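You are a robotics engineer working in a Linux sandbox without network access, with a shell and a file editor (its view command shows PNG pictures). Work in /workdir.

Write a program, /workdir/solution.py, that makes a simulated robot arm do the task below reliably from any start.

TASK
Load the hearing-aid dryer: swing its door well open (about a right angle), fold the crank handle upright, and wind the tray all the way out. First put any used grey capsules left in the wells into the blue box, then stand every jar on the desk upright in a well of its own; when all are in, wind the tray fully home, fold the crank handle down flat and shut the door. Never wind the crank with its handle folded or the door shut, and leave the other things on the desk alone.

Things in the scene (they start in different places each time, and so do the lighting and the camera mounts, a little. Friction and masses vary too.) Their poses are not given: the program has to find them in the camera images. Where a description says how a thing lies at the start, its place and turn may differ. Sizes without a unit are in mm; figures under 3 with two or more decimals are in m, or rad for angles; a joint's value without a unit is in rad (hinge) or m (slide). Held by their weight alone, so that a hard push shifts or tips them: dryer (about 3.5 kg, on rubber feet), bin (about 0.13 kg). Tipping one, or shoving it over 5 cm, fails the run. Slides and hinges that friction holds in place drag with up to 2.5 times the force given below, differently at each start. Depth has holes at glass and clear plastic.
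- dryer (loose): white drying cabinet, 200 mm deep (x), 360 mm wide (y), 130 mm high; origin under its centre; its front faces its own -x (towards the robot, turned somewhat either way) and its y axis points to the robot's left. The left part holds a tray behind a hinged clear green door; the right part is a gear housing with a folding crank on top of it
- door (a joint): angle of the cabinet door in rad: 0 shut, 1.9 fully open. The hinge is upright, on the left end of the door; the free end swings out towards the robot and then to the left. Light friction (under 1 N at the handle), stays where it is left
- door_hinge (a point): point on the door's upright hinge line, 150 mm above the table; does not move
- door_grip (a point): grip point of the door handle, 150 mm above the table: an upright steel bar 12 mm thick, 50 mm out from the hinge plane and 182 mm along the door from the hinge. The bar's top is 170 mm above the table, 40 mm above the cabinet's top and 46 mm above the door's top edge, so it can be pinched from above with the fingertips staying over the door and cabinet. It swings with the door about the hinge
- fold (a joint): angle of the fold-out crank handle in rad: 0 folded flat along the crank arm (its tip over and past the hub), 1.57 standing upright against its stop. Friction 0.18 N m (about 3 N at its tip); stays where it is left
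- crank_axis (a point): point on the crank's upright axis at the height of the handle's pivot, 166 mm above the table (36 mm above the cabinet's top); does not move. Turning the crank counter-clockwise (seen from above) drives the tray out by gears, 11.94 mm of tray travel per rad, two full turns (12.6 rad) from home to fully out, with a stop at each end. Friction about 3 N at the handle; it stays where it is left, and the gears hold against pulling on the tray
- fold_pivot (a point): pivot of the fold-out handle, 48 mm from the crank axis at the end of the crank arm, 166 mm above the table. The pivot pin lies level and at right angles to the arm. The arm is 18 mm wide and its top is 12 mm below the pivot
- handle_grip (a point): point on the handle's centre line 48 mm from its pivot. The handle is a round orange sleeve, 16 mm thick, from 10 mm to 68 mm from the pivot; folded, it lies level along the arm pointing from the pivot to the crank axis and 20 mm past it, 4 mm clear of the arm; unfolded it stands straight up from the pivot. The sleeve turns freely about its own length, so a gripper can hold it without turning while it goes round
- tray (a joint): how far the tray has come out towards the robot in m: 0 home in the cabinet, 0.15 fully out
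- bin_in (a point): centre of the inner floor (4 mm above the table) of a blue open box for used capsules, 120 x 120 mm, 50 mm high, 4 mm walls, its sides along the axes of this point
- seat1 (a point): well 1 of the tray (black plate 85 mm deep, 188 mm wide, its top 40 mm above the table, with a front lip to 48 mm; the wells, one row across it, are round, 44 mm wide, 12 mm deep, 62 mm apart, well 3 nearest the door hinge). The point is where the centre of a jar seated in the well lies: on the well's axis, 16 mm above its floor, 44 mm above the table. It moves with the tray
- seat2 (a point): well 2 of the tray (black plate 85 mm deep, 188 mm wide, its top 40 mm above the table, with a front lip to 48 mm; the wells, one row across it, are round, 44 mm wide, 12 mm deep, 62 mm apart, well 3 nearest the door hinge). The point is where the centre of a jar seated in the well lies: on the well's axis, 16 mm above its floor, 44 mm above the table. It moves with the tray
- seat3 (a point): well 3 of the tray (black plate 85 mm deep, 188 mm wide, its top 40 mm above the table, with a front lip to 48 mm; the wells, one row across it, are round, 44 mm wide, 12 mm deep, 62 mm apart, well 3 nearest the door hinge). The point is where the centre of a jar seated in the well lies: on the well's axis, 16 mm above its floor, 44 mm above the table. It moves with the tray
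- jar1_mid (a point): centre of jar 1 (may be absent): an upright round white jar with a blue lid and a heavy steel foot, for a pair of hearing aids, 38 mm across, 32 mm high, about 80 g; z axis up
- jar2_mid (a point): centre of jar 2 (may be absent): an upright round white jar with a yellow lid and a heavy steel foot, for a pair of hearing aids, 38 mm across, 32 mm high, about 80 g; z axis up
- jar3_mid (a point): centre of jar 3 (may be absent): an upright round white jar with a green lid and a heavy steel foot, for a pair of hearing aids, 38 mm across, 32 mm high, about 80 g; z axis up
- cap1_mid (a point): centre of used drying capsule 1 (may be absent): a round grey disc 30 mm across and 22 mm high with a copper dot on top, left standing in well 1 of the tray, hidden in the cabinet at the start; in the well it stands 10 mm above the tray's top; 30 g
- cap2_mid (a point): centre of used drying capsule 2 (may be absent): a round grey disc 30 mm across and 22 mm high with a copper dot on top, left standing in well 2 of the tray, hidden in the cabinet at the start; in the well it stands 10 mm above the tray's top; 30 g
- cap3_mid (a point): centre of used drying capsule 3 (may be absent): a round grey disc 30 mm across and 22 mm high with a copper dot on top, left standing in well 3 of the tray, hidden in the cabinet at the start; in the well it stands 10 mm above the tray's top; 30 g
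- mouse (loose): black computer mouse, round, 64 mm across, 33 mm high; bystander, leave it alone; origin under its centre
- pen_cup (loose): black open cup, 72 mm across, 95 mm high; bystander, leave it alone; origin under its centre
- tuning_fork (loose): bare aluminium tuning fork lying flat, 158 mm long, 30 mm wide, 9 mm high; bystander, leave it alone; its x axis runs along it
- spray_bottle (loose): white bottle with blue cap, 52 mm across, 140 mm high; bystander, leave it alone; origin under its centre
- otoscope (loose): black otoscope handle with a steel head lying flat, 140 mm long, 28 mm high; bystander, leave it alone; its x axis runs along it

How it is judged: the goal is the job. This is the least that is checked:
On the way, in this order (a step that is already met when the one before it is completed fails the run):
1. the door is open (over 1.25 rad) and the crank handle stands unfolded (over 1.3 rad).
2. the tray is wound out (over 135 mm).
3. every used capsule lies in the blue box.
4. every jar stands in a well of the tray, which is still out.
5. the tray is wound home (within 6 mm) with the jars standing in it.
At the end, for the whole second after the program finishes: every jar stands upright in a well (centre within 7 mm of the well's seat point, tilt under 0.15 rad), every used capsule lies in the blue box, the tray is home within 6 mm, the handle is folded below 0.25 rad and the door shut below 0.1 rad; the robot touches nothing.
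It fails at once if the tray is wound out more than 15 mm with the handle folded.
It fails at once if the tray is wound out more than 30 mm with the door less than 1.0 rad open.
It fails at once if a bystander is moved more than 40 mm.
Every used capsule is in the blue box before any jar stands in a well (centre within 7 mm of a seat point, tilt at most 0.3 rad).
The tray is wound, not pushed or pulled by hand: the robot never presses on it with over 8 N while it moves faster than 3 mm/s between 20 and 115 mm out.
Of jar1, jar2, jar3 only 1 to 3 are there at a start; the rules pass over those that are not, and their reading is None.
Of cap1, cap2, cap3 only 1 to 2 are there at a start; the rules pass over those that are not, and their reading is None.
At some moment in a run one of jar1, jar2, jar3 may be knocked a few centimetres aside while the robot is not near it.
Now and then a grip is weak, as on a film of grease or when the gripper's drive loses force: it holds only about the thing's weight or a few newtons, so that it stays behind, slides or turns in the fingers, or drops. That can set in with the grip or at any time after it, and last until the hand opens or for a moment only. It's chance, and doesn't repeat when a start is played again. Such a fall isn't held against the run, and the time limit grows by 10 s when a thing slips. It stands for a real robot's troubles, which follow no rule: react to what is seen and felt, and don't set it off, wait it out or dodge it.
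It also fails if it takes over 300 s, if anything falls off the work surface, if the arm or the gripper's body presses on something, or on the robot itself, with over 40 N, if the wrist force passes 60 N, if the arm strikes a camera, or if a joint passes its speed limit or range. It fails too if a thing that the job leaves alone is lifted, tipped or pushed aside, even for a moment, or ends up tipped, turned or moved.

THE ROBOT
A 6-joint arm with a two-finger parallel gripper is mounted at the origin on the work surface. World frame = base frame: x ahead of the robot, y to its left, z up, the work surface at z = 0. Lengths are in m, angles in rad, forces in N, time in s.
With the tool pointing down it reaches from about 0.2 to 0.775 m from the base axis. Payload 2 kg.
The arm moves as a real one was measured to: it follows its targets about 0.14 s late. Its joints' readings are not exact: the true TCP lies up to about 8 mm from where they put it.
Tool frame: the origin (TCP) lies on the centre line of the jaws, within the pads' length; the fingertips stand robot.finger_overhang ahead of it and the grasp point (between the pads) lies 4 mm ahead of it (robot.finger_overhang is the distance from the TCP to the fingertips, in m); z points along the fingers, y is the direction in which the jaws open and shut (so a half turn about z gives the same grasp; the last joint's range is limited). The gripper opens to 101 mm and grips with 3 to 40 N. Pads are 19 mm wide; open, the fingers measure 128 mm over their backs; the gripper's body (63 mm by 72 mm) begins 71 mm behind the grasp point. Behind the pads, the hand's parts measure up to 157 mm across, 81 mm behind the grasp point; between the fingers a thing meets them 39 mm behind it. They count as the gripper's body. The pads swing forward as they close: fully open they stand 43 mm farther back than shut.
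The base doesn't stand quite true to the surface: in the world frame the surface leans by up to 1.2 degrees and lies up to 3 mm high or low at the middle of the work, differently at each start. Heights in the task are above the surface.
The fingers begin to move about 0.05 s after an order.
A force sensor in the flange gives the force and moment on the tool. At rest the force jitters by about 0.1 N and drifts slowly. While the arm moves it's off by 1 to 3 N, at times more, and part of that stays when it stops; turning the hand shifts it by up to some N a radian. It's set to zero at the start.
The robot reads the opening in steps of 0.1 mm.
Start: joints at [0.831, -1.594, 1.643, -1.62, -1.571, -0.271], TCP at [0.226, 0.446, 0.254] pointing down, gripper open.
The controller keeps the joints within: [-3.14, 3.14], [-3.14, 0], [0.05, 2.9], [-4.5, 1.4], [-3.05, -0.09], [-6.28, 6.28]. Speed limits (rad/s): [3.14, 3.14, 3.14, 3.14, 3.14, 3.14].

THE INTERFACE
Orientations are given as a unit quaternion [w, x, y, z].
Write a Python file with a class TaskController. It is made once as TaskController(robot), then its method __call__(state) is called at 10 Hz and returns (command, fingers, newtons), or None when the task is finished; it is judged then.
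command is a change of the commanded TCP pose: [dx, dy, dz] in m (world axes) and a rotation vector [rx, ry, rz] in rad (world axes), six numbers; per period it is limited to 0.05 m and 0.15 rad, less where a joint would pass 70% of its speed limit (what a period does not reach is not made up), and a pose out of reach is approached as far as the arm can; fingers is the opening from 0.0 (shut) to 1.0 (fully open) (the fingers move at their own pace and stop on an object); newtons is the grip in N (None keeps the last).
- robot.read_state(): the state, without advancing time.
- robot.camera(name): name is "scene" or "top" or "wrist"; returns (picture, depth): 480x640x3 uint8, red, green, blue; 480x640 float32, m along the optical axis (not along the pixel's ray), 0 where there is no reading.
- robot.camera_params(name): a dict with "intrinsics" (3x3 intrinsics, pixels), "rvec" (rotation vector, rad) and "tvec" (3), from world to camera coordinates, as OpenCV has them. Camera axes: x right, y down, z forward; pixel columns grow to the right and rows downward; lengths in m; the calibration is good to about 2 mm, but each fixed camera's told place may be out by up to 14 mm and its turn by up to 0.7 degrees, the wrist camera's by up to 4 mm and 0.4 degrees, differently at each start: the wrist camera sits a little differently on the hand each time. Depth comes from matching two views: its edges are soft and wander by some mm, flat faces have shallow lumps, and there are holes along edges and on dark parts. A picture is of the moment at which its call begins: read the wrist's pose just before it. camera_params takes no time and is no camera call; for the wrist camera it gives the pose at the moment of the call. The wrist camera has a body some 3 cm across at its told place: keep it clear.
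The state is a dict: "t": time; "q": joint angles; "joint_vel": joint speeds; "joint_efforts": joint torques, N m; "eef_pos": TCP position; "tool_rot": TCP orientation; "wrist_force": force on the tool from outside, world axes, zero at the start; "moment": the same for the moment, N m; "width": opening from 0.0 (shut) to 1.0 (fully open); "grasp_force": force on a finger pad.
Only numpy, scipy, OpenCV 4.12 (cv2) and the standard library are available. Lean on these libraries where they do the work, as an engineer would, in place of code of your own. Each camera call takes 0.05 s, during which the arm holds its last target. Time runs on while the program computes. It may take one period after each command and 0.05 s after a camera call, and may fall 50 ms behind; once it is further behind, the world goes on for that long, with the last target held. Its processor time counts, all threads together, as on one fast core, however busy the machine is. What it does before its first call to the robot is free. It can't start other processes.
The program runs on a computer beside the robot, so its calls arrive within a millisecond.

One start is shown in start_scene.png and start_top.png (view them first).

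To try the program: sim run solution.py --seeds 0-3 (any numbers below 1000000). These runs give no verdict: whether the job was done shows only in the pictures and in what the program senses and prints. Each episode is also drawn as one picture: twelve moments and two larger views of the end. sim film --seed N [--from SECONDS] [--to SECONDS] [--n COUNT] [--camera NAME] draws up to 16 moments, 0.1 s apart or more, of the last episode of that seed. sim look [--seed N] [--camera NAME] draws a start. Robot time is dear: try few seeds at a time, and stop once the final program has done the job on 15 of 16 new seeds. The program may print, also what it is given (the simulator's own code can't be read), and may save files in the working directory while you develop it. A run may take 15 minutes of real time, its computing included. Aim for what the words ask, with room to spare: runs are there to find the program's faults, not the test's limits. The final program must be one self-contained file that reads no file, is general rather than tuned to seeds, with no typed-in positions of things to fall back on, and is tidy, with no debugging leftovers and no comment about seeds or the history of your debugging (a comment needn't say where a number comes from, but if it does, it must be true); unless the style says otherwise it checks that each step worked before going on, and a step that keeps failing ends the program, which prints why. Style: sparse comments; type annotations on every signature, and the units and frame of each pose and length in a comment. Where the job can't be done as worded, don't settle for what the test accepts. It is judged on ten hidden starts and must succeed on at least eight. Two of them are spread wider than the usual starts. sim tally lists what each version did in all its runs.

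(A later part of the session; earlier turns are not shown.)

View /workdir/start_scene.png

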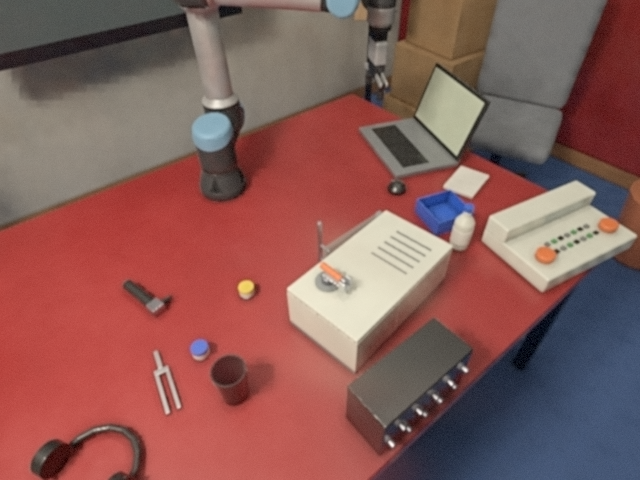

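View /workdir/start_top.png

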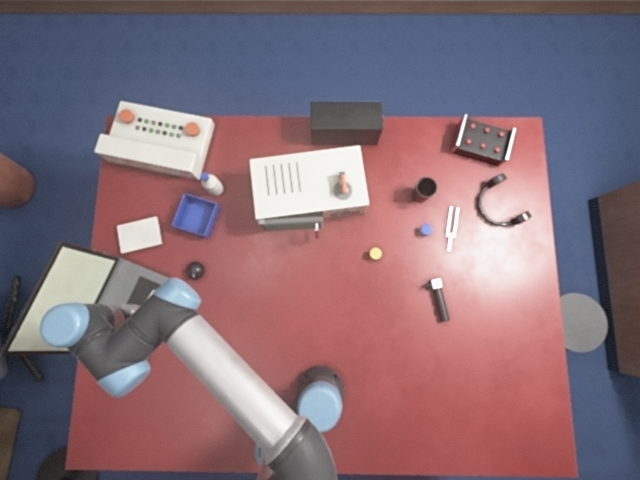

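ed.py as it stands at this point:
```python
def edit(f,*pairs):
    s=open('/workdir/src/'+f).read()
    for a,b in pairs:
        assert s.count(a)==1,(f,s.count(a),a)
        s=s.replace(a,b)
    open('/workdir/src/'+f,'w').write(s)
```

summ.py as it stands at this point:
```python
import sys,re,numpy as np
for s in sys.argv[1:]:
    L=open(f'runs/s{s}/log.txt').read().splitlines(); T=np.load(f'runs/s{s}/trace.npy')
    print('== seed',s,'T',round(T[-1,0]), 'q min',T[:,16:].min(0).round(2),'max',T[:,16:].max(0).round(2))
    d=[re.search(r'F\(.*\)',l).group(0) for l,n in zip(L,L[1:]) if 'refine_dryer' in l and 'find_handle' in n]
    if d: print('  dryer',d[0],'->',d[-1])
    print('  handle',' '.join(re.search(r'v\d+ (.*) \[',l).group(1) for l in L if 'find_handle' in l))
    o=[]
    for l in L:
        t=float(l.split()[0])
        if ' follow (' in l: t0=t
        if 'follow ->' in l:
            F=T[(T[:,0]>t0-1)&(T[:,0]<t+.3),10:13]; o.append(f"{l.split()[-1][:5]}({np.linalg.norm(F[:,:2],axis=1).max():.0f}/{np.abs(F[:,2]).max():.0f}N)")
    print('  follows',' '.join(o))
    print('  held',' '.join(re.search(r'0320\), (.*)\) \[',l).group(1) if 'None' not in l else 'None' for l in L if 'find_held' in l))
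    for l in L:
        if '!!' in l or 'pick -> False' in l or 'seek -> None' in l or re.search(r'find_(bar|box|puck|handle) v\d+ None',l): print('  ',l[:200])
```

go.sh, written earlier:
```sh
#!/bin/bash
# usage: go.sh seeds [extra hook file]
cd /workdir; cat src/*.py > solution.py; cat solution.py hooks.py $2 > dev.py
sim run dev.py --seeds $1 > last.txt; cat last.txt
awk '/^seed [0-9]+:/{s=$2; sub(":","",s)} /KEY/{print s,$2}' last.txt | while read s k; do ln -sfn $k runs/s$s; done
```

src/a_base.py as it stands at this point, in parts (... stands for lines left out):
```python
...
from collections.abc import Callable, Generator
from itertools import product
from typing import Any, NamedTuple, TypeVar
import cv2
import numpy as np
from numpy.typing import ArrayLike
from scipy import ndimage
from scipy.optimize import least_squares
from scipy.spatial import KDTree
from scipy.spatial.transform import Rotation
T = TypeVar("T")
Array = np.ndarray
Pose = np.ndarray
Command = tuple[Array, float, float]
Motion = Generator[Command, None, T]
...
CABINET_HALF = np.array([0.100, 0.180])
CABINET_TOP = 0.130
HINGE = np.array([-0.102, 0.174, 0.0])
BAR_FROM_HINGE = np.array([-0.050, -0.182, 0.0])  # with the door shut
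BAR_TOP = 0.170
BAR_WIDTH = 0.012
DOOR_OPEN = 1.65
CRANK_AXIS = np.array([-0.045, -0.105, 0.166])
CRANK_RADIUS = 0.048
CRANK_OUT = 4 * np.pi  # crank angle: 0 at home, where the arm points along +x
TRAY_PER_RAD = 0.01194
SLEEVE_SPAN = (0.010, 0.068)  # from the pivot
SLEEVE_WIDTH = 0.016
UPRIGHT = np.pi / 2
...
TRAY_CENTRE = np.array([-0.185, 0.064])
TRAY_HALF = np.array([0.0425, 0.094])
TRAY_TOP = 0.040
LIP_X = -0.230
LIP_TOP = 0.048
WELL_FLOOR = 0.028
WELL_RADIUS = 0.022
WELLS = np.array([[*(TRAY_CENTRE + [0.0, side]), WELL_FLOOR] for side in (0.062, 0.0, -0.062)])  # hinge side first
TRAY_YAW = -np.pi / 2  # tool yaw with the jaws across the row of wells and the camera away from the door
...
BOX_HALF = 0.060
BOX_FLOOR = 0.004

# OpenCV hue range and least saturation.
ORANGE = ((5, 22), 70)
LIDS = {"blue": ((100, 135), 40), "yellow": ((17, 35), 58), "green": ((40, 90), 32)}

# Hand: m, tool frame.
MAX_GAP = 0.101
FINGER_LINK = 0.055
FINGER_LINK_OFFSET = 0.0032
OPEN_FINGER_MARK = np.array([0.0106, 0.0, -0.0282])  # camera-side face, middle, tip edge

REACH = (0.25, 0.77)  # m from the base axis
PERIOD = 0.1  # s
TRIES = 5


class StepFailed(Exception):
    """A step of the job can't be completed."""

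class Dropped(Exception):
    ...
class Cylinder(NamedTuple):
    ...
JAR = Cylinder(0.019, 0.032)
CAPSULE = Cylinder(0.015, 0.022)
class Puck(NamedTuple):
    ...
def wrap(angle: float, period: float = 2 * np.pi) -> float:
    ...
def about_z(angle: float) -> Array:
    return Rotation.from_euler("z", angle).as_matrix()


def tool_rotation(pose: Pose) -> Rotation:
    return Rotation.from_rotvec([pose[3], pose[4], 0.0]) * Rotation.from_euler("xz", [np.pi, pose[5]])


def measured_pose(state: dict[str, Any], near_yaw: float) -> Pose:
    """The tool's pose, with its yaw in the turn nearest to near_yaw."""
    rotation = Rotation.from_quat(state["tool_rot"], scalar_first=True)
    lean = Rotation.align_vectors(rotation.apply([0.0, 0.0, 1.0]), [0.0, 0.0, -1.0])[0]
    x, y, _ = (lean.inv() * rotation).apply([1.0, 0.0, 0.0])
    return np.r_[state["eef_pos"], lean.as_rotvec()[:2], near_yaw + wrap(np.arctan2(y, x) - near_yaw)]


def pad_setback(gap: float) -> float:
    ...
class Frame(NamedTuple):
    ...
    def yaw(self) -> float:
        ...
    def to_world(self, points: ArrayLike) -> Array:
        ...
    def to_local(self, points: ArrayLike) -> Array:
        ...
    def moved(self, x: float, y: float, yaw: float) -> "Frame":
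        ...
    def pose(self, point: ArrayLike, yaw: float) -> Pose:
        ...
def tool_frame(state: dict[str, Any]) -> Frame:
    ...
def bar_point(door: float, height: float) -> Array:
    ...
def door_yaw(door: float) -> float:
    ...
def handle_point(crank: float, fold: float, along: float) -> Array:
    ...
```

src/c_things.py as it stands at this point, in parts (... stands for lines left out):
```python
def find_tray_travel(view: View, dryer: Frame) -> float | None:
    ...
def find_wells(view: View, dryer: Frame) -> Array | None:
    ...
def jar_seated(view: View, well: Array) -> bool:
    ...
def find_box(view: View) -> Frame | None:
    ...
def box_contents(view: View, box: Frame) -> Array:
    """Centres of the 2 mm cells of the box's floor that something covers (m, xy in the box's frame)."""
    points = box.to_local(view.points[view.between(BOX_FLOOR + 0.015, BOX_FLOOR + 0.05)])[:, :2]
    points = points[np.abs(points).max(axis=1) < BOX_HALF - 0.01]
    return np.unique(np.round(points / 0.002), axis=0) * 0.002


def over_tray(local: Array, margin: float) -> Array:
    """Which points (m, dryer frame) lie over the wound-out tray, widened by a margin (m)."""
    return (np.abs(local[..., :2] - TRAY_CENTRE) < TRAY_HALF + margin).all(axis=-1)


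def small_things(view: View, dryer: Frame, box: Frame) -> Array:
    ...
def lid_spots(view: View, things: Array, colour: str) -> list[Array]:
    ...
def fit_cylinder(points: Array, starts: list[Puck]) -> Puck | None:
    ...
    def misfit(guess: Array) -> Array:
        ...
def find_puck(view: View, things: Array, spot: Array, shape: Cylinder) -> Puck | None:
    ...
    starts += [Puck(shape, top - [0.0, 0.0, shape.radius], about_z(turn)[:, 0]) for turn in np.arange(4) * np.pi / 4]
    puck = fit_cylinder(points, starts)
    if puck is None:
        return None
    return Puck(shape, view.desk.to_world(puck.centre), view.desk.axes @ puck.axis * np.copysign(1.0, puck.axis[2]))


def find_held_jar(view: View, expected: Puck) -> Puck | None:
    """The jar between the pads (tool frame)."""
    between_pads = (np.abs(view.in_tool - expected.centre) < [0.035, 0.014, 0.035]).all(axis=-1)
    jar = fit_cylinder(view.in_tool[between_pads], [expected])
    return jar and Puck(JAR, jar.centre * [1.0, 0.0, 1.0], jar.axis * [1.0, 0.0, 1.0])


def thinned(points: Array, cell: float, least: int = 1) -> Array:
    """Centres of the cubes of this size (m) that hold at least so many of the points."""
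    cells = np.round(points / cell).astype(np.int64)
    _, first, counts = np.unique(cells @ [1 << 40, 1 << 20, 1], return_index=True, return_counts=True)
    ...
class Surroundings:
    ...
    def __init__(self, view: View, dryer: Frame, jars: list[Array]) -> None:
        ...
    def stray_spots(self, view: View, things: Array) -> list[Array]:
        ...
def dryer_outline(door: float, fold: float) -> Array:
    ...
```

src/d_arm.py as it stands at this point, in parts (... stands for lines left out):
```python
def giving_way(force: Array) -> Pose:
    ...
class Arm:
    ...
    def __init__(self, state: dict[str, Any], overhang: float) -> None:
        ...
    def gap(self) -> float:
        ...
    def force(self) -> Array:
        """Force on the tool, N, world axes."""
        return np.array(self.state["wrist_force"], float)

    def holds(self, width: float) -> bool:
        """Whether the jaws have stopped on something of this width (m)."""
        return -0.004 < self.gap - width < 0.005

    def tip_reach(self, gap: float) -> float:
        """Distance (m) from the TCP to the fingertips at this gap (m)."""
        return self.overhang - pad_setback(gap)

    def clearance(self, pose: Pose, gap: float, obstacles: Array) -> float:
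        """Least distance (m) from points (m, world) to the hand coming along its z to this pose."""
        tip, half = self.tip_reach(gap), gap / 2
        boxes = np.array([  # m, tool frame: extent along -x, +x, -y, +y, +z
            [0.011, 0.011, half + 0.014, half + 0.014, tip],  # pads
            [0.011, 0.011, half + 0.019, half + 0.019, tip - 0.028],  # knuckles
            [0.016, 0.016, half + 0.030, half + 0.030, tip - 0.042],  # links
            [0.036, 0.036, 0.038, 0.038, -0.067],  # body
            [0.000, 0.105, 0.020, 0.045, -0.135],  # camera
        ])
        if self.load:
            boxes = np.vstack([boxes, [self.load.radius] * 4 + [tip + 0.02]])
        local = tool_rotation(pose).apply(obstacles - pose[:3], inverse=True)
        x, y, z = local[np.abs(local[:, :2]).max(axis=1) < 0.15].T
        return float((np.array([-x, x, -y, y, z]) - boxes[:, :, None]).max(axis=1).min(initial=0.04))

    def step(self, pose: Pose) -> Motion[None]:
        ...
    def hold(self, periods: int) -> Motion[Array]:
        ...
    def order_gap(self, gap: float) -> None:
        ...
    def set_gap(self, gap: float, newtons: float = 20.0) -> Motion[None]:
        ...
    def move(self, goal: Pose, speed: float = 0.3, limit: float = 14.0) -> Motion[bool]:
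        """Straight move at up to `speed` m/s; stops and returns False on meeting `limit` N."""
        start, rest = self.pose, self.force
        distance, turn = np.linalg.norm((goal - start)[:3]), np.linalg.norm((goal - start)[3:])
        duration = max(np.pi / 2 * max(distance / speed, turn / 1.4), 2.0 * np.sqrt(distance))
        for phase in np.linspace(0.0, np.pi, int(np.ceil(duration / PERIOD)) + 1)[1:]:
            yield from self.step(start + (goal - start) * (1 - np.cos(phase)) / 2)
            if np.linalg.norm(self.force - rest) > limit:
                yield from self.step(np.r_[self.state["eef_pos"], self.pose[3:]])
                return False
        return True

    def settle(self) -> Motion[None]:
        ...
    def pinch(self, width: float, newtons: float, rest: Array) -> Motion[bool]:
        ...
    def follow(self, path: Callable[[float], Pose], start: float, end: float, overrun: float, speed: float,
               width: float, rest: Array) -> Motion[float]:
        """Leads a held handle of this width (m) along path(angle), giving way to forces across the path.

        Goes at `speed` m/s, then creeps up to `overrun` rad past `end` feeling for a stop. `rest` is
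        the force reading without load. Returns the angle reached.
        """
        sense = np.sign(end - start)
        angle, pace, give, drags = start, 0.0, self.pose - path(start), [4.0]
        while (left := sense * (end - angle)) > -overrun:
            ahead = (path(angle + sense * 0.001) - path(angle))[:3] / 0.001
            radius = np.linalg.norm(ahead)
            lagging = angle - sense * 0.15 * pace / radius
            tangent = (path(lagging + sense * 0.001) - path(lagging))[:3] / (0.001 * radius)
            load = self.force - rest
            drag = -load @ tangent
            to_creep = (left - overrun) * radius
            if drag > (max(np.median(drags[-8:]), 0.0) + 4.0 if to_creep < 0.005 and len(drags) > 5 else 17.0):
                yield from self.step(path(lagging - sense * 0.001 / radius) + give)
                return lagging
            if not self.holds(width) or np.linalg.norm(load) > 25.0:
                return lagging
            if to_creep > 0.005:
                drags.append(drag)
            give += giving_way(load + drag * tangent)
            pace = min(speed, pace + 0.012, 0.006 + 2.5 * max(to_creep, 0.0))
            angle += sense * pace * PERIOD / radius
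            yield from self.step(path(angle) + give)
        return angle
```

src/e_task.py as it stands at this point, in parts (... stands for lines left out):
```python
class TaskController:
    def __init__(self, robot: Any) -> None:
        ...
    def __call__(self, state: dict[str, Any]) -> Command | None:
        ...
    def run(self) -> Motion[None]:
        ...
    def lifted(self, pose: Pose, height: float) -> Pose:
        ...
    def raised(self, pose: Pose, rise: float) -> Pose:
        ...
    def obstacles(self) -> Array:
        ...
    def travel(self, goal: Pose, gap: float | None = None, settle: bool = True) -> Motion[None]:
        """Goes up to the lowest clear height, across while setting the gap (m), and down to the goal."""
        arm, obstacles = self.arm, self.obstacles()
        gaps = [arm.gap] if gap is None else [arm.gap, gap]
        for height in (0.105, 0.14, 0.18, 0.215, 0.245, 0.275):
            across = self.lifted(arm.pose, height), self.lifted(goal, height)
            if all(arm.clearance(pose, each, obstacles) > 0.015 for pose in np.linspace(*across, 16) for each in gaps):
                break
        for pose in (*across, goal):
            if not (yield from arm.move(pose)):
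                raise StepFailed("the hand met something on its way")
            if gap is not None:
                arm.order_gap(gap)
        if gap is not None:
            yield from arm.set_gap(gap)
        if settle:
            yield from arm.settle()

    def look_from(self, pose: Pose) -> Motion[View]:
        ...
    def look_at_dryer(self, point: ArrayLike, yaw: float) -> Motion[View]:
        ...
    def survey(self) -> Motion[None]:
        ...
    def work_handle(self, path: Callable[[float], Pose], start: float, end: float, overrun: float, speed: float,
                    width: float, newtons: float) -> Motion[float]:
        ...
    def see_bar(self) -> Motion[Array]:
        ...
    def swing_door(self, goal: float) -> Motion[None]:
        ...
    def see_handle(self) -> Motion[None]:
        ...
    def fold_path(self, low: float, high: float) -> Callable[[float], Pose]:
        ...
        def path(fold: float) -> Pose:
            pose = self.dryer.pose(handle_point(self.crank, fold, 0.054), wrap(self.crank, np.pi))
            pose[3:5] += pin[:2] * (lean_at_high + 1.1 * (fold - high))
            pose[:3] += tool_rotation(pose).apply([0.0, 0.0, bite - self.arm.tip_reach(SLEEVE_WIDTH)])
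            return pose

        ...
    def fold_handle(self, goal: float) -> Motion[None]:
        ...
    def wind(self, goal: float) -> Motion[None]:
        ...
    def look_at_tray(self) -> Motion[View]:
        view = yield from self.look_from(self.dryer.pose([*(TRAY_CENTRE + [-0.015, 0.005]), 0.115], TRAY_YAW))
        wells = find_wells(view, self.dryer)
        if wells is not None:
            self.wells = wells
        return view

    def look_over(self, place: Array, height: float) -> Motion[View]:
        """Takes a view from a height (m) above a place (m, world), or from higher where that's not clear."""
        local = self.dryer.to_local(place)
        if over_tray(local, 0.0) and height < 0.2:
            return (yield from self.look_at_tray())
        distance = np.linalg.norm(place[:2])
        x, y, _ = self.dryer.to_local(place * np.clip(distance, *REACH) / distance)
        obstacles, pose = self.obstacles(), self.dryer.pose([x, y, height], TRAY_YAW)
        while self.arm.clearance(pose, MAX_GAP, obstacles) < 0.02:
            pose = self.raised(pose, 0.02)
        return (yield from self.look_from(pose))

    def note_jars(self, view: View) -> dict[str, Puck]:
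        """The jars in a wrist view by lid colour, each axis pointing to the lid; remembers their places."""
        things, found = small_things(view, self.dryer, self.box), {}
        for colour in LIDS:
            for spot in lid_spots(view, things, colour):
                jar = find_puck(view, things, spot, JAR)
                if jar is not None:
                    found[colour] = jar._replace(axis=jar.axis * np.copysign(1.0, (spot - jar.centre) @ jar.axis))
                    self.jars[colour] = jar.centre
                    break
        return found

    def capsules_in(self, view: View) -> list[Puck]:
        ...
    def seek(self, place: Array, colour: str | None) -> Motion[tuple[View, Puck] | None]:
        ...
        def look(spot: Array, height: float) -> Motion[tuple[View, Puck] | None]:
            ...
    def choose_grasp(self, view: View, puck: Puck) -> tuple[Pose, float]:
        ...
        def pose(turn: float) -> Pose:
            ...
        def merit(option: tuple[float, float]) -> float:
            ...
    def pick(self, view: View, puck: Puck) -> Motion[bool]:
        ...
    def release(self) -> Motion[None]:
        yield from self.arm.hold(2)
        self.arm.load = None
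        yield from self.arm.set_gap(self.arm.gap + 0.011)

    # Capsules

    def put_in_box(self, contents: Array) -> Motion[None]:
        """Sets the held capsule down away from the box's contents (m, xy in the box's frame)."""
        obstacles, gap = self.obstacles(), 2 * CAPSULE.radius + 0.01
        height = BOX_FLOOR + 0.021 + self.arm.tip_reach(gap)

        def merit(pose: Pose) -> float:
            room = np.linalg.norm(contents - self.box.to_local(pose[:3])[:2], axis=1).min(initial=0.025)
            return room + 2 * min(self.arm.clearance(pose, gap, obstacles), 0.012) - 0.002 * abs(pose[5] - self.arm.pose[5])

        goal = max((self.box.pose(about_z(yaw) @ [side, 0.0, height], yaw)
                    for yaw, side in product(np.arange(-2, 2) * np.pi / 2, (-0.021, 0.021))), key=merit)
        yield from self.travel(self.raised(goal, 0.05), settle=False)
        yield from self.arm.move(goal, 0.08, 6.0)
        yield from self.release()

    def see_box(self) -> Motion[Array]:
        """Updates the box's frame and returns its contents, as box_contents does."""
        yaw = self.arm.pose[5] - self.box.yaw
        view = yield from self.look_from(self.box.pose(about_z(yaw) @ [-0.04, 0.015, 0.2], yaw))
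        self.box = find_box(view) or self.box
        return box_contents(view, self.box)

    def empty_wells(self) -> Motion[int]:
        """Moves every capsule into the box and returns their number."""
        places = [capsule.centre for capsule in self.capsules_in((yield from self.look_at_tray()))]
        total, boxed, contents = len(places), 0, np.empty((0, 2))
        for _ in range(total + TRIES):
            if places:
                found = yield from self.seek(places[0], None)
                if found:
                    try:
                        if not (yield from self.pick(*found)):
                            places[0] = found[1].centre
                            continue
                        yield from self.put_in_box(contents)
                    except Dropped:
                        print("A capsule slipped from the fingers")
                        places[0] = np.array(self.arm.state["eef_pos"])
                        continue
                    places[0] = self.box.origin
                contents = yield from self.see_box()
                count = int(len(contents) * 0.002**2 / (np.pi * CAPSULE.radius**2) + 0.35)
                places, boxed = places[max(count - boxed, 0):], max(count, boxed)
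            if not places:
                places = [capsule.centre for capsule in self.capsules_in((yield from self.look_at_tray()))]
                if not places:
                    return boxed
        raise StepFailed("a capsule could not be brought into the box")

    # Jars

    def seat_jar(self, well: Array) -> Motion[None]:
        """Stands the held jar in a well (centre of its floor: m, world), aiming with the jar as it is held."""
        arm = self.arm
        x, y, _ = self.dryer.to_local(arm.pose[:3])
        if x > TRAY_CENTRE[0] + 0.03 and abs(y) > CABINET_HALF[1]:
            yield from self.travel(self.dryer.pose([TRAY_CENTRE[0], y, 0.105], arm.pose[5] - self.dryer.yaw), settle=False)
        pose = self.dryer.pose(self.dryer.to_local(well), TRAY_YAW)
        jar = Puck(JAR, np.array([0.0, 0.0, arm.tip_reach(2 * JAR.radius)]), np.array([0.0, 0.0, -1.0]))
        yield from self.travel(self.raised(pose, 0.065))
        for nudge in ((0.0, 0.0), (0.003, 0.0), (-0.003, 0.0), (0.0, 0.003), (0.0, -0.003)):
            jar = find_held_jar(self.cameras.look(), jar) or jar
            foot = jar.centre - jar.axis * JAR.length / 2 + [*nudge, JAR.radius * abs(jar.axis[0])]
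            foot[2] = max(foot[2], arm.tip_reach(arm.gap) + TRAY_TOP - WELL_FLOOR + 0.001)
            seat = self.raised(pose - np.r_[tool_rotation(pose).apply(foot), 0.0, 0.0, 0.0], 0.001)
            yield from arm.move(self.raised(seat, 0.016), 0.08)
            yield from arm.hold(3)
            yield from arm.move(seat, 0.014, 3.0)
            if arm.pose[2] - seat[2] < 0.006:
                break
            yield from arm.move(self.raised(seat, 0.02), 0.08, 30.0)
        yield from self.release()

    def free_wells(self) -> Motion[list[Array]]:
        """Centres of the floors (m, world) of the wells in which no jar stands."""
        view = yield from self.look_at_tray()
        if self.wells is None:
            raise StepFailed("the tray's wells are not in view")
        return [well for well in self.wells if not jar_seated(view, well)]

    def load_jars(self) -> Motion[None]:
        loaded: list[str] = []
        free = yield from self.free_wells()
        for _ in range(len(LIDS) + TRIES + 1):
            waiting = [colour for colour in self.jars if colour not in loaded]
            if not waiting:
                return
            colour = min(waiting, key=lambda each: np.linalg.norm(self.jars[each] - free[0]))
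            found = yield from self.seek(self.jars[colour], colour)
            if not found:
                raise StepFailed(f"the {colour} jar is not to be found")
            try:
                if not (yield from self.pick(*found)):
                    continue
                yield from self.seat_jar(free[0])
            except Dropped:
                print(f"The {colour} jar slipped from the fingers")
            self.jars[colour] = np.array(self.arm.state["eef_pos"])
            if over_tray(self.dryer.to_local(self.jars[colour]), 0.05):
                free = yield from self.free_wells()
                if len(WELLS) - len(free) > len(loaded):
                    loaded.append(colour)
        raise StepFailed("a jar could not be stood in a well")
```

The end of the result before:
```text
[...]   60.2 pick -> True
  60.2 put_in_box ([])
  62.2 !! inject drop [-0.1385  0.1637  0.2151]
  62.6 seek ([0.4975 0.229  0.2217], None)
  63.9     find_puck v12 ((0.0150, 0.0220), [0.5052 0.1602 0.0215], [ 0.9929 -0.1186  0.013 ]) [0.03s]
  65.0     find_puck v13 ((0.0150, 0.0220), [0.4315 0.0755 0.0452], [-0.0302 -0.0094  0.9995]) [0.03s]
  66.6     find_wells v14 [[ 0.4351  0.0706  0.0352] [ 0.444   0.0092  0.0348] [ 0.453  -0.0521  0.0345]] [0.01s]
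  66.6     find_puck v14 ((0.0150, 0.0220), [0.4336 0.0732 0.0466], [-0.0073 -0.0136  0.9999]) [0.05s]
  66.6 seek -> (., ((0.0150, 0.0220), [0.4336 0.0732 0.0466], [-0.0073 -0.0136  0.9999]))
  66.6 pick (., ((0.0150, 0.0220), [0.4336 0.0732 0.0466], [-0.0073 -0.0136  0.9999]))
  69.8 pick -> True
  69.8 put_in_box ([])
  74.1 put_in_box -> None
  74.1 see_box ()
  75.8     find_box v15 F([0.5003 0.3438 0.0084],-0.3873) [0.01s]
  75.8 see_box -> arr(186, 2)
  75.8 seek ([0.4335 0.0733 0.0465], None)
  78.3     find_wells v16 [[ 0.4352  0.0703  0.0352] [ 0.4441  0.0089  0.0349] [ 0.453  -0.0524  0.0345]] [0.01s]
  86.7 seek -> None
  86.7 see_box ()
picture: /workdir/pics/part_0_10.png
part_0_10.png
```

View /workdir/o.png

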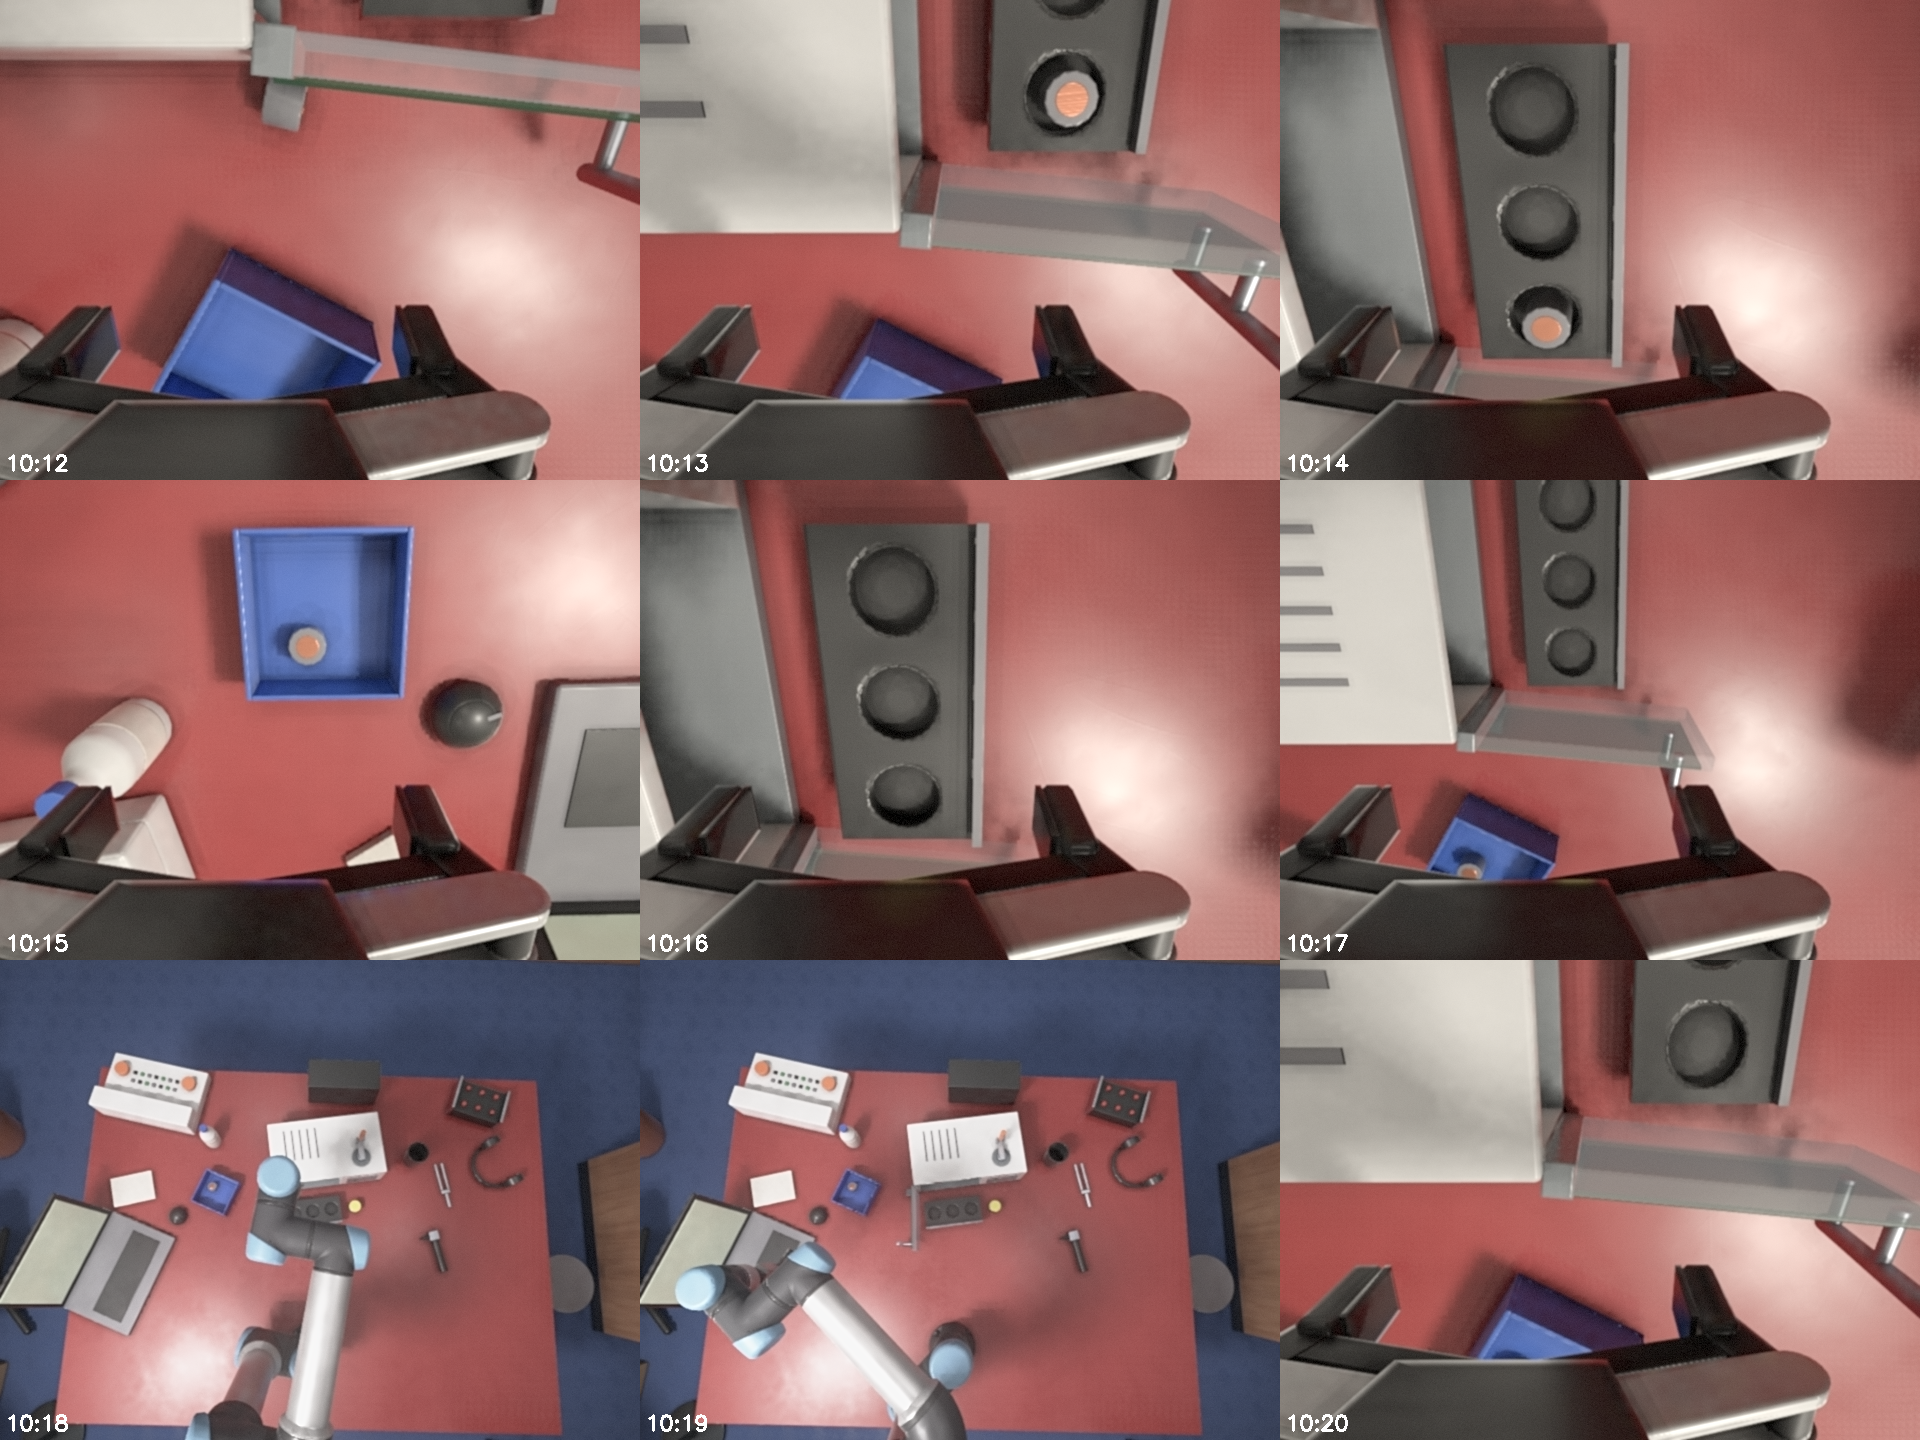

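```bash
cd /workdir; python3 - <<'E'
from ed import edit
edit('a_base.py',('''def measured_pose''','''def leant(pose: Pose, angle: float) -> Pose:
    """The pose, leant about the jaws' axis towards the camera's side."""
    return pose + angle * np.array([0.0, 0.0, 0.0, -np.sin(pose[5]), np.cos(pose[5]), 0.0])


def shifted(pose: Pose, shift: ArrayLike) -> Pose:
    """The pose, moved by a shift (m, tool frame)."""
    return pose + np.r_[tool_rotation(pose).apply(shift), 0.0, 0.0, 0.0]


def measured_pose'''),
('''FINGER_LINK = 0.055
''','''PAD_HALF_WIDTH = 0.011
FINGER_LINK = 0.055
'''),
('''middle, tip edge
''','''middle, tip edge
WRIST_CAMERA = np.array([0.085, 0.02, -0.155])
MAX_LEAN = 0.6  # rad, when picking and placing
'''))
edit('c_things.py',('''def over_tray''','''def count_capsules(contents: Array) -> int:
    """The number of capsules that cover these cells (see box_contents)."""
    edges = np.arange(-BOX_HALF - 0.001, BOX_HALF, 0.002)
    covered = np.histogram2d(*contents.T, bins=edges)[0] > 0
    each = np.pi * (CAPSULE.radius / 0.002) ** 2
    return sum(max(1, round(blob.sum() / each + 0.1)) for blob in blobs(covered, int(0.4 * each)))


def over_tray'''))
edit('d_arm.py',("0.006 + 2.5 * max","(0.004 if overrun else 0.012) + 2.5 * max"),
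("[0.011, 0.011, half + 0.014","[PAD_HALF_WIDTH, PAD_HALF_WIDTH, half + 0.014"),
("[0.011, 0.011, half + 0.019","[PAD_HALF_WIDTH, PAD_HALF_WIDTH, half + 0.019"),
('''    def tip_reach(self, gap: float) -> float:
        """Distance (m) from the TCP to the fingertips at this gap (m)."""
        return self.overhang - pad_setback(gap)
''','''    def tip_reach(self, gap: float, lean: float = 0.0) -> float:
        """How far (m) the fingertips reach below the TCP at this gap (m) and lean."""
        return (self.overhang - pad_setback(gap)) * np.cos(lean) + PAD_HALF_WIDTH * abs(np.sin(lean))
'''))
edit('e_task.py',('''            pose[:3] += tool_rotation(pose).apply([0.0, 0.0, bite - self.arm.tip_reach(SLEEVE_WIDTH)])
            return pose
''','''            return shifted(pose, [0.0, 0.0, bite - self.arm.tip_reach(SLEEVE_WIDTH)])
'''))
s=open('src/e_task.py').read()
s=s[:s.index("    def look_over(")]+'''    def look_over(self, place: Array, height: float) -> Motion[View]:
        """Takes a view from at least this height (m) over a place (m, world), on its least hidden side."""
        if over_tray(self.dryer.to_local(place), 0.0) and height == CLOSE_LOOK:
            return (yield from self.look_at_tray())
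        distance = np.linalg.norm(place[:2])
        x, y, _ = self.dryer.to_local(place * np.clip(distance, *REACH) / distance)
        obstacles = self.obstacles()

        def hidden(pose: Pose) -> int:
            sight = np.linspace(self.dryer.to_world([x, y, 0.0]), shifted(pose, WRIST_CAMERA)[:3], 20)
            offsets = obstacles - sight[:, None]
            return int(((np.linalg.norm(offsets[..., :2], axis=-1) < 0.025) & (offsets[..., 2] > 0.0)).any(axis=1).sum())

        best = min((self.dryer.pose([x, y, height], TRAY_YAW + turn) for turn in (0.0, np.pi / 2, -np.pi / 2, np.pi)),
                   key=hidden)
        while self.arm.clearance(best, MAX_GAP, obstacles) < 0.02:
            best = self.raised(best, 0.02)
        return (yield from self.look_from(best))

'''+s[s.index("    def note_jars("):s.index("    def seek(")]+'''    def close_in(self, place: Array, height: float, colour: str | None) -> Motion[Sighting | None]:
        """Looks over a place (m, world) for this colour's jar, or a capsule, and centres a close view on it."""
        for _ in range(3):
            view = yield from self.look_over(place, height)
            pucks = self.capsules_in(view) if colour is None else [self.note_jars(view).get(colour)]
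            if not any(pucks):
                break
            puck = min(pucks, key=lambda each: np.linalg.norm(each.centre - place))
            if height == CLOSE_LOOK and np.linalg.norm((puck.centre - place)[:2]) < 0.03:
                return view, puck
            place, height = puck.centre, CLOSE_LOOK
        return None

    def seek(self, places: list[Array], colour: str | None) -> Motion[Sighting]:
        """Finds this colour's jar, or a capsule: at the likely places (m, world), else from overhead."""
        for height, place in product((CLOSE_LOOK, WIDE_LOOK), places):
            if found := (yield from self.close_in(place, height, colour)):
                return found
        yield from self.travel(self.parked)
        overhead = self.cameras.look("top")
        things = small_things(overhead, self.dryer, self.box)
        lids = lid_spots(overhead, things, colour) if colour else []
        for place in (lids + self.surroundings.stray_spots(overhead, things))[:4]:
            if found := (yield from self.close_in(place, CLOSE_LOOK, colour)):
                return found
        raise StepFailed(f"the {colour} jar is not to be found" if colour else "a capsule is not to be found")

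    def choose_grasp(self, view: View, puck: Puck) -> tuple[Pose, float]:
        """The grasp pose, and the gap (m) to come in with, that leave the hand most room."""
        centre, axis = view.desk.to_local(puck.centre), puck.axis @ view.desk.axes
        width, tilt = 2 * puck.shape.radius, np.arccos(np.clip(axis[2], -1.0, 1.0))
        support = TRAY_TOP if over_tray(self.dryer.to_local(puck.centre), 0.0) else 0.0
        tips = max(centre[2] - 0.011 * np.sin(tilt), support + 0.0025)  # height of the fingertips, m
        usual = self.dryer.yaw + TRAY_YAW - view.desk.yaw
        from_top = wrap(np.arctan2(-axis[1], -axis[0]) - usual)  # puts the camera opposite a tilted puck's top
        if tilt < 0.2:
            ways = list(product(np.linspace(-np.pi, np.pi, 25)[1:], (0.0, 0.4)))
        elif puck.shape == JAR:
            ways = [(from_top, -share * min(tilt, MAX_LEAN)) for share in (1.0, 0.5, 0.0)]
        else:
            ways = list(product((from_top, wrap(from_top + np.pi)), (0.0, 0.45, -0.45)))
        seen = view.points[view.height > tips + 0.003]
        apart = np.linalg.norm((seen - puck.centre)[:, :2], axis=1)
        own = np.hypot(puck.shape.radius, puck.shape.length / 2) + 0.003
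        obstacles = np.vstack([self.obstacles(), thinned(seen[(apart > own) & (apart < 0.16)], 0.003, 4)])
        options = []
        for (turn, lean), play in product(ways, (0.018, 0.01)):
            lowest = max(tips - 0.012 * abs(lean), support + 0.0025) if puck.shape == CAPSULE else tips
            pose = leant(view.desk.pose([*centre[:2], lowest + self.arm.tip_reach(width, lean)], usual + turn), lean)
            pose[:2] += 0.008 * np.sin(lean) * about_z(pose[5])[:2, 0]
            room = self.arm.clearance(pose, width + play, obstacles)
            merit = min(room, 0.012) + 0.3 * play - 0.002 * abs(turn) - 0.02 * abs(lean - ways[0][1])
            options.append((merit + 2 * min(room - 0.002, 0.0), room, pose, width + play))
        _, room, pose, gap = max(options, key=lambda option: option[0])
        if room < -0.006:
            raise StepFailed(f"there is no room for the hand at {puck.centre.round(3)}")
        return pose, gap

    def pick(self, view: View, puck: Puck) -> Motion[bool]:
        """Grips a puck; from then on the arm raises Dropped if it is lost."""
        arm, width = self.arm, 2 * puck.shape.radius
        grasp, gap = self.choose_grasp(view, puck)
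        yield from self.travel(shifted(grasp, [0.0, 0.0, -0.07]), gap)
        if (yield from arm.move(shifted(grasp, [0.0, 0.0, -0.006]), 0.08, 6.0)):
            yield from arm.hold(2)
            if not (yield from arm.move(grasp, 0.015, 3.5)):
                yield from arm.move(self.raised(arm.pose, 0.001 + pad_setback(gap) - pad_setback(width)))
            yield from arm.hold(1)
            yield from arm.set_gap(0.0, 20.0)
            if arm.holds(width):
                arm.load = puck.shape
                return True
        yield from arm.set_gap(gap)
        return False

    def release(self) -> Motion[None]:
        yield from self.arm.hold(2)
        self.arm.load = None
        yield from self.arm.set_gap(self.arm.gap + 0.011)

    # Capsules

'''+s[s.index("    def put_in_box("):s.index("    def see_box(")]+'''    def see_box(self) -> Motion[Array]:
        """Updates the box's frame and returns its contents, as box_contents does."""
        yaw = self.arm.pose[5] - self.box.yaw
        yaw -= wrap(yaw, np.pi / 2)
        view = yield from self.look_from(self.box.pose(about_z(yaw) @ [-0.04, 0.015, 0.2], yaw))
        self.box = find_box(view) or self.box
        return box_contents(view, self.box)

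    def empty_wells(self) -> Motion[int]:
        """Moves every capsule into the box and returns their number."""
        total, contents = 0, np.empty((0, 2))
        lost_at: list[Array] = []
        for _ in range(len(WELLS) + TRIES):
            view = yield from self.look_at_tray()
            capsules = self.capsules_in(view)
            total = max(total, len(capsules) + count_capsules(contents))
            if not capsules and count_capsules(contents) < total:
                contents = yield from self.see_box()
            if capsules:
                found = view, capsules[0]
            elif count_capsules(contents) < total:
                found = yield from self.seek(lost_at[:2], None)
            else:
                return total
            try:
                if (yield from self.pick(*found)):
                    yield from self.put_in_box(contents)
                    contents = yield from self.see_box()
            except Dropped:
                print("A capsule slipped from the fingers")
                lost_at.insert(0, np.array(self.arm.state["eef_pos"]))
        raise StepFailed("a capsule could not be brought into the box")

    # Jars

    def seat_pose(self, jar: Puck, well: Array) -> Pose:
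        """The pose that puts the foot of the held jar (tool frame) just over a well's floor (m, world)."""
        tilt = np.arctan2(-jar.axis[0], -jar.axis[2])
        lean = float(np.clip(tilt, -0.05, MAX_LEAN))
        pose = leant(self.dryer.pose(self.dryer.to_local(well), TRAY_YAW), lean)
        foot = jar.centre - jar.axis * JAR.length / 2
        seat = self.raised(shifted(pose, -foot), 0.001 + JAR.radius * abs(np.sin(tilt - lean)))
        tips_over_tray = (seat[:3] - well) @ self.dryer.axes[:, 2] + WELL_FLOOR - TRAY_TOP
        tips_over_tray -= self.arm.tip_reach(2 * JAR.radius, lean)
        return self.raised(seat, max(0.0, 0.002 - tips_over_tray))

    def seat_jar(self, well: Array) -> Motion[None]:
        """Takes the held jar round the cabinet and stands it in a well (its floor's centre: m, world)."""
        arm = self.arm
        x, y, _ = self.dryer.to_local(arm.pose[:3])
        if x > TRAY_CENTRE[0] + 0.03 and abs(y) > CABINET_HALF[1]:
            corner = self.dryer.to_world([TRAY_CENTRE[0], y, TRAVEL_HEIGHTS[0]])
            yield from self.travel(np.r_[corner, arm.pose[3:]], settle=False)
        jar = Puck(JAR, np.array([0.0, 0.0, arm.tip_reach(2 * JAR.radius)]), np.array([0.0, 0.0, -1.0]))
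        yield from self.travel(self.raised(self.seat_pose(jar, well), 0.045))
        for nudge in ((0.0, 0.0), (0.0, 0.003), (0.0, -0.003), (0.003, 0.0), (-0.003, 0.0)):
            jar = find_held_jar(self.cameras.look(), jar.centre) or jar
            seat = self.seat_pose(jar, well + [*nudge, 0.0])
            yield from arm.move(self.raised(seat, 0.016), 0.08, 6.0)
            yield from arm.hold(3)
            yield from arm.move(seat, 0.014, 3.0)
            if arm.pose[2] - seat[2] < 0.006:
                break
            yield from arm.move(self.raised(seat, 0.02), 0.08)
        yield from self.release()

    def take_stock(self) -> Motion[tuple[list[str], list[Array]]]:
        """The colours of the jars not yet standing in a well, and the free wells (m, world)."""
        view = yield from self.look_at_tray()
        if self.wells is None:
            raise StepFailed("the tray's wells are not in view")
        self.note_jars(view)
        waiting, free = list(self.jars), []
        for well in self.wells:
            if not jar_seated(view, well):
                free.append(well)
            elif waiting:
                waiting.remove(min(waiting, key=lambda colour: np.linalg.norm(self.jars[colour] - well)))
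        return waiting, free

    def load_jars(self) -> Motion[None]:
        for _ in range(len(WELLS) + TRIES):
            waiting, free = yield from self.take_stock()
            if not waiting:
                return
            colour = min(waiting, key=lambda each: np.linalg.norm(self.jars[each] - free[0]))
            found = yield from self.seek([self.jars[colour]], colour)
            try:
                if (yield from self.pick(*found)):
                    yield from self.seat_jar(free[0])
                    self.jars[colour] = free[0]
            except Dropped:
                print(f"The {colour} jar slipped from the fingers")
                self.jars[colour] = np.array(self.arm.state["eef_pos"])
        raise StepFailed("a jar could not be stood in a well")
'''
s=s.replace("for height in (0.105, 0.14, 0.18, 0.215, 0.245, 0.275):","for height in TRAVEL_HEIGHTS:")
s="Sighting = tuple[View, Puck]\n\n\n"+s
open('src/e_task.py','w').write(s)
edit('a_base.py',('''REACH = (''','''# Heights of the TCP above the desk, m.
TRAVEL_HEIGHTS = (0.105, 0.14, 0.18, 0.215, 0.245, 0.275)
CLOSE_LOOK = 0.115
WIDE_LOOK = 0.27

REACH = ('''))
edit('e_task.py',("0.005]), 0.115]","0.005]), CLOSE_LOOK]"))
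edit('c_things.py',('''def find_held_jar(view: View, expected: Puck) -> Puck | None:
    """The jar between the pads (tool frame)."""
    between_pads = (np.abs(view.in_tool - expected.centre) < [0.035, 0.014, 0.035]).all(axis=-1)
    jar = fit_cylinder(view.in_tool[between_pads], [expected])
    return jar and Puck(JAR, jar.centre * [1.0, 0.0, 1.0], jar.axis * [1.0, 0.0, 1.0])
''','''def find_held_jar(view: View, near: Array) -> Puck | None:
    """The jar between the pads, about a point (m); both in the tool frame."""
    between_pads = (np.abs(view.in_tool - near) < [0.035, 0.014, 0.04]).all(axis=-1)
    starts = [Puck(JAR, near, -np.array([np.sin(tilt), 0.0, np.cos(tilt)])) for tilt in (0.0, -0.5, 0.5, 1.0)]
    jar = fit_cylinder(view.in_tool[between_pads], starts)
    if jar is None:
        return None
    return Puck(JAR, jar.centre * [1.0, 0.0, 1.0], jar.axis * [1.0, 0.0, 1.0])
'''))
edit('d_arm.py',('''                yield from self.step(np.r_[self.state["eef_pos"], self.pose[3:]])
                return False
''','''                here = measured_pose(self.state, self.pose[5])
                yield from self.step(here + (start - goal) * 0.001 / max(distance, 0.05 * turn))
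                yield from self.hold(2)
                return False
'''),("stops and returns False on meeting","backs off and returns False on meeting"))
E
cat > inject2.py <<'E'

# ---- handle slips and awkward jars (development only) ----
_rng=np.random.default_rng(); _I={'calls':0,'left':None,'open':0}
_fo=Arm.follow; _st=Arm.step
def _follow(s,path,start,end,overrun,speed,width,rest):
    _I['calls']+=1
    n=abs(end-start)*(0.19 if width==BAR_WIDTH else 0.05)/speed*10
    _I['left']=int(_rng.uniform(0.15,0.8)*n)+1 if _I['calls']%2==1 and _I['calls']<9 else None; _I['w']=(width+0.002)/MAX_GAP
    r=yield from _fo(s,path,start,end,overrun,speed,width,rest); _I['left']=None; _I['open']=0
    return r
def _step(s,pose):
    if _I['left'] is not None:
        _I['left']-=1
        if _I['left']==0: _I['open']=9; _say('!! inject slip')
    if _I['open']:
        _I['open']-=1; s.opening=_I['w'] if _I['open'] else 0.0
    yield from _st(s,pose)
Arm.step=_step; Arm.follow=_follow
_lj=_TC.load_jars
def _load(self):
    for i,c in enumerate(list(self.jars)[:2]):
        f=yield from self.seek([self.jars[c]],c)
        try:
            yield from self.pick(*f)
            if i==0:   # lay it on its side
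                yaw=_rng.uniform(-2.2,-0.9)
                p=self.dryer.pose([-0.27,-0.12,0.034],yaw)
                yield from self.travel(p); yield from self.release()
                v,j=yield from self.seek([p[:3]],c)
                g=leant(self.dryer.pose(self.dryer.to_local(j.centre)+[0,0,0.008],yaw),0.7)
                yield from self.travel(self.raised(g,0.06),0.06); yield from self.arm.move(g,0.06); yield from self.arm.hold(3); yield from self.arm.set_gap(0)
                g2=leant(g,-1.5); yield from self.arm.move(self.raised(g,0.05)); yield from self.arm.move(self.raised(g2,0.05)); yield from self.arm.settle()
                yield from self.arm.move(self.raised(g2,-0.003),0.03,3); yield from self.release(); yield from self.arm.move(self.raised(g2,0.07))
            else:      # stand it close to the cabinet's front
                p=self.dryer.pose([-0.17,-0.13,0.034],-np.pi)
                yield from self.travel(p); yield from self.release()
                v,j=yield from self.seek([p[:3]],c)
                g=leant(self.dryer.pose(self.dryer.to_local(j.centre)+[0,0,0.012],-np.pi),0.4)
                yield from self.travel(self.raised(g,0.06),0.06); yield from self.arm.move(g,0.06); yield from self.arm.hold(3); yield from self.arm.set_gap(0)
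                g2=self.raised(g,0.002); g2[:3]+=self.dryer.axes[:,0]*0.042
                yield from self.arm.move(g2,0.05); yield from self.release()
            self.jars[c]=self.arm.pose[:3].copy(); _say('!! staged',c)
        except Dropped: pass
    yield from _lj(self)
_TC.load_jars=_load
E
time ./go.sh 4-5 inject2.py; python3 summ.py 4 5;  for s in 4 5; do sed -n '/load_jars ()/,/load_jars ->/p' runs/s$s/log.txt | grep -E 'seek|pick ->|choose|held|stock ->|!!' | cut -c1-150; echo; done
```

```text
seed 4: ran (225.68 s, 1.68 s of it while the program computed)
  peaks (forces smoothed over 0.04 s; joint_speed as a share of its limit): {'wrist_N': 15.23, 'joint_speed': 0.59}
  printed:
    KEY 200102
    Done: 2 capsule(s) in the box, 2 jar(s) in the shut dryer
seed 5: ran (211.63 s, 1.73 s of it while the program computed)
  peaks (forces smoothed over 0.04 s; joint_speed as a share of its limit): {'wrist_N': 8.62, 'joint_speed': 0.58}
  printed:
    KEY 598745
    Done: 1 capsule(s) in the box, 2 jar(s) in the shut dryer
seed 4 drawn, picture: /workdir/pics/film_23_4.png
seed 5 drawn, picture: /workdir/pics/film_23_5.png
2 run
== seed 4 T 224 q min [-1.14 -1.98  0.94 -2.96 -2.21 -1.42] max [ 0.83 -0.99  2.52 -1.21 -0.99  3.21]
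  dryer F([0.6323 0.0571 0.0083],-0.0677) -> F([0.6323 0.0572 0.0083],-0.0684)
  handle (-0.0381, 0.0380) (-0.0504, 0.8283) (-0.0325, 0.8250) (-0.0166, 1.5352) (-0.0110, 1.5300) (-0.0157, 1.5322) (-0.0098, 1.5339) (-0.0185, 1.5308) (-0.0162, 1.5214) (-0.0408, 0.8229) (-0.0373, -0.0200)
  follows 1.655(6/3N) 0.796(5/6N) 1.193(5/3N) 1.549(6/8N) 12.60(17/6N) -0.04(10/3N) 1.164(6/5N) 0.784(5/8N) -0.05(6/7N) -0.01(6/4N)
  held [-0.002  -0.      0.0098], [-0.8059 -0.     -0.5921] [ 0.0077 -0.      0.0169], [-0.3869  0.     -0.9221]
     10.9 !! inject slip
     29.4 !! inject slip
     50.3 !! inject slip
    110.2 !! staged blue
    131.5 !! staged green
    189.8 !! inject slip
== seed 5 T 210 q min [-0.94 -1.92  0.93 -3.69 -2.06 -1.62] max [ 0.83 -1.02  2.74 -1.32 -1.    2.62]
  dryer F([0.6675 0.0144 0.0038],0.0131) -> F([0.6676 0.0145 0.0038],0.0133)
  handle (-0.0446, 0.0327) (-0.0486, 0.8129) (-0.0505, 1.0002) (-0.0224, 1.5580) (-0.0269, 1.5551) (-0.0204, 1.5478) (-0.0173, 1.5531) (-0.0302, 1.5498) (-0.0331, 1.1864) (-0.0437, 0.7755) (-0.0373, 0.0077)
  follows 1.650(3/5N) 0.787(7/4N) 1.359(5/4N) 1.580(6/6N) 12.64(9/6N) -0.04(8/4N) 0.780(7/6N) 0.778(3/6N) 0.000(6/7N) -0.01(5/4N)
  held [-0.0012 -0.      0.0071], [-0.8093 -0.     -0.5874] [ 0.0059 -0.      0.016 ], [-0.3786  0.     -0.9256]
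     10.2 !! inject slip
     30.5 !! inject slip
     47.6 !! inject slip
     97.2 !! staged yellow
    117.0 !! staged green
    176.7 !! inject slip
 134.5 take_stock -> ((blue, green), ([0.4522 0.1956 0.0369], [0.4482 0.1337 0.0368], [0.4442 0.0718 0.0366]))
 134.5 seek (([ 0.3584 -0.0505  0.0278]), blue)
 136.2 seek -> (., ((0.0190, 0.0320), [ 0.3567 -0.052   0.0286], [0.5367 0.8436 0.0147]))
 140.7 pick -> True
 143.2     find_held_jar v22 ((0.0190, 0.0320), [-0.002  -0.      0.0098], [-0.8059 -0.     -0.5921]) [0.05s]
 148.2 take_stock -> ((green), ([0.4482 0.1337 0.0368], [0.4442 0.0718 0.0367]))
 148.2 seek (([ 0.4969 -0.0659  0.0269]), green)
 150.7 seek -> (., ((0.0190, 0.0320), [ 0.4992 -0.0641  0.0257], [-0.0077 -0.0011  1.    ]))
 157.3 pick -> True
 160.3     find_held_jar v25 ((0.0190, 0.0320), [ 0.0077 -0.      0.0169], [-0.3869  0.     -0.9221]) [0.04s]
 164.8 take_stock -> ((), ([0.4441 0.0722 0.0367]))

 120.0 take_stock -> ((yellow, green), ([0.4755 0.1373 0.0335], [0.4762 0.0754 0.0324], [0.477  0.0134 0.0314]))
 120.0 seek (([ 0.4048 -0.1161  0.0185]), yellow)
 121.8 seek -> (., ((0.0190, 0.0320), [ 0.4044 -0.1184  0.0198], [-0.5514  0.8342  0.0025]))
 126.3 pick -> True
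 128.8     find_held_jar v20 ((0.0190, 0.0320), [-0.0012 -0.      0.0071], [-0.8093 -0.     -0.5874]) [0.04s]
 133.8 take_stock -> ((green), ([0.4763 0.0753 0.0325], [0.477  0.0134 0.0314]))
 133.8 seek (([ 0.5423 -0.1215  0.0191]), green)
 136.3 seek -> (., ((0.0190, 0.0320), [ 0.5432 -0.1185  0.0176], [-0.0218 -0.0114  0.9997]))
 142.9 pick -> True
 145.9     find_held_jar v23 ((0.0190, 0.0320), [ 0.0059 -0.      0.016 ], [-0.3786  0.     -0.9256]) [0.03s]
 150.5 take_stock -> ((), ([0.4773 0.0135 0.0314]))


real	3m18.339s
user	0m0.053s
sys	0m0.002s
```

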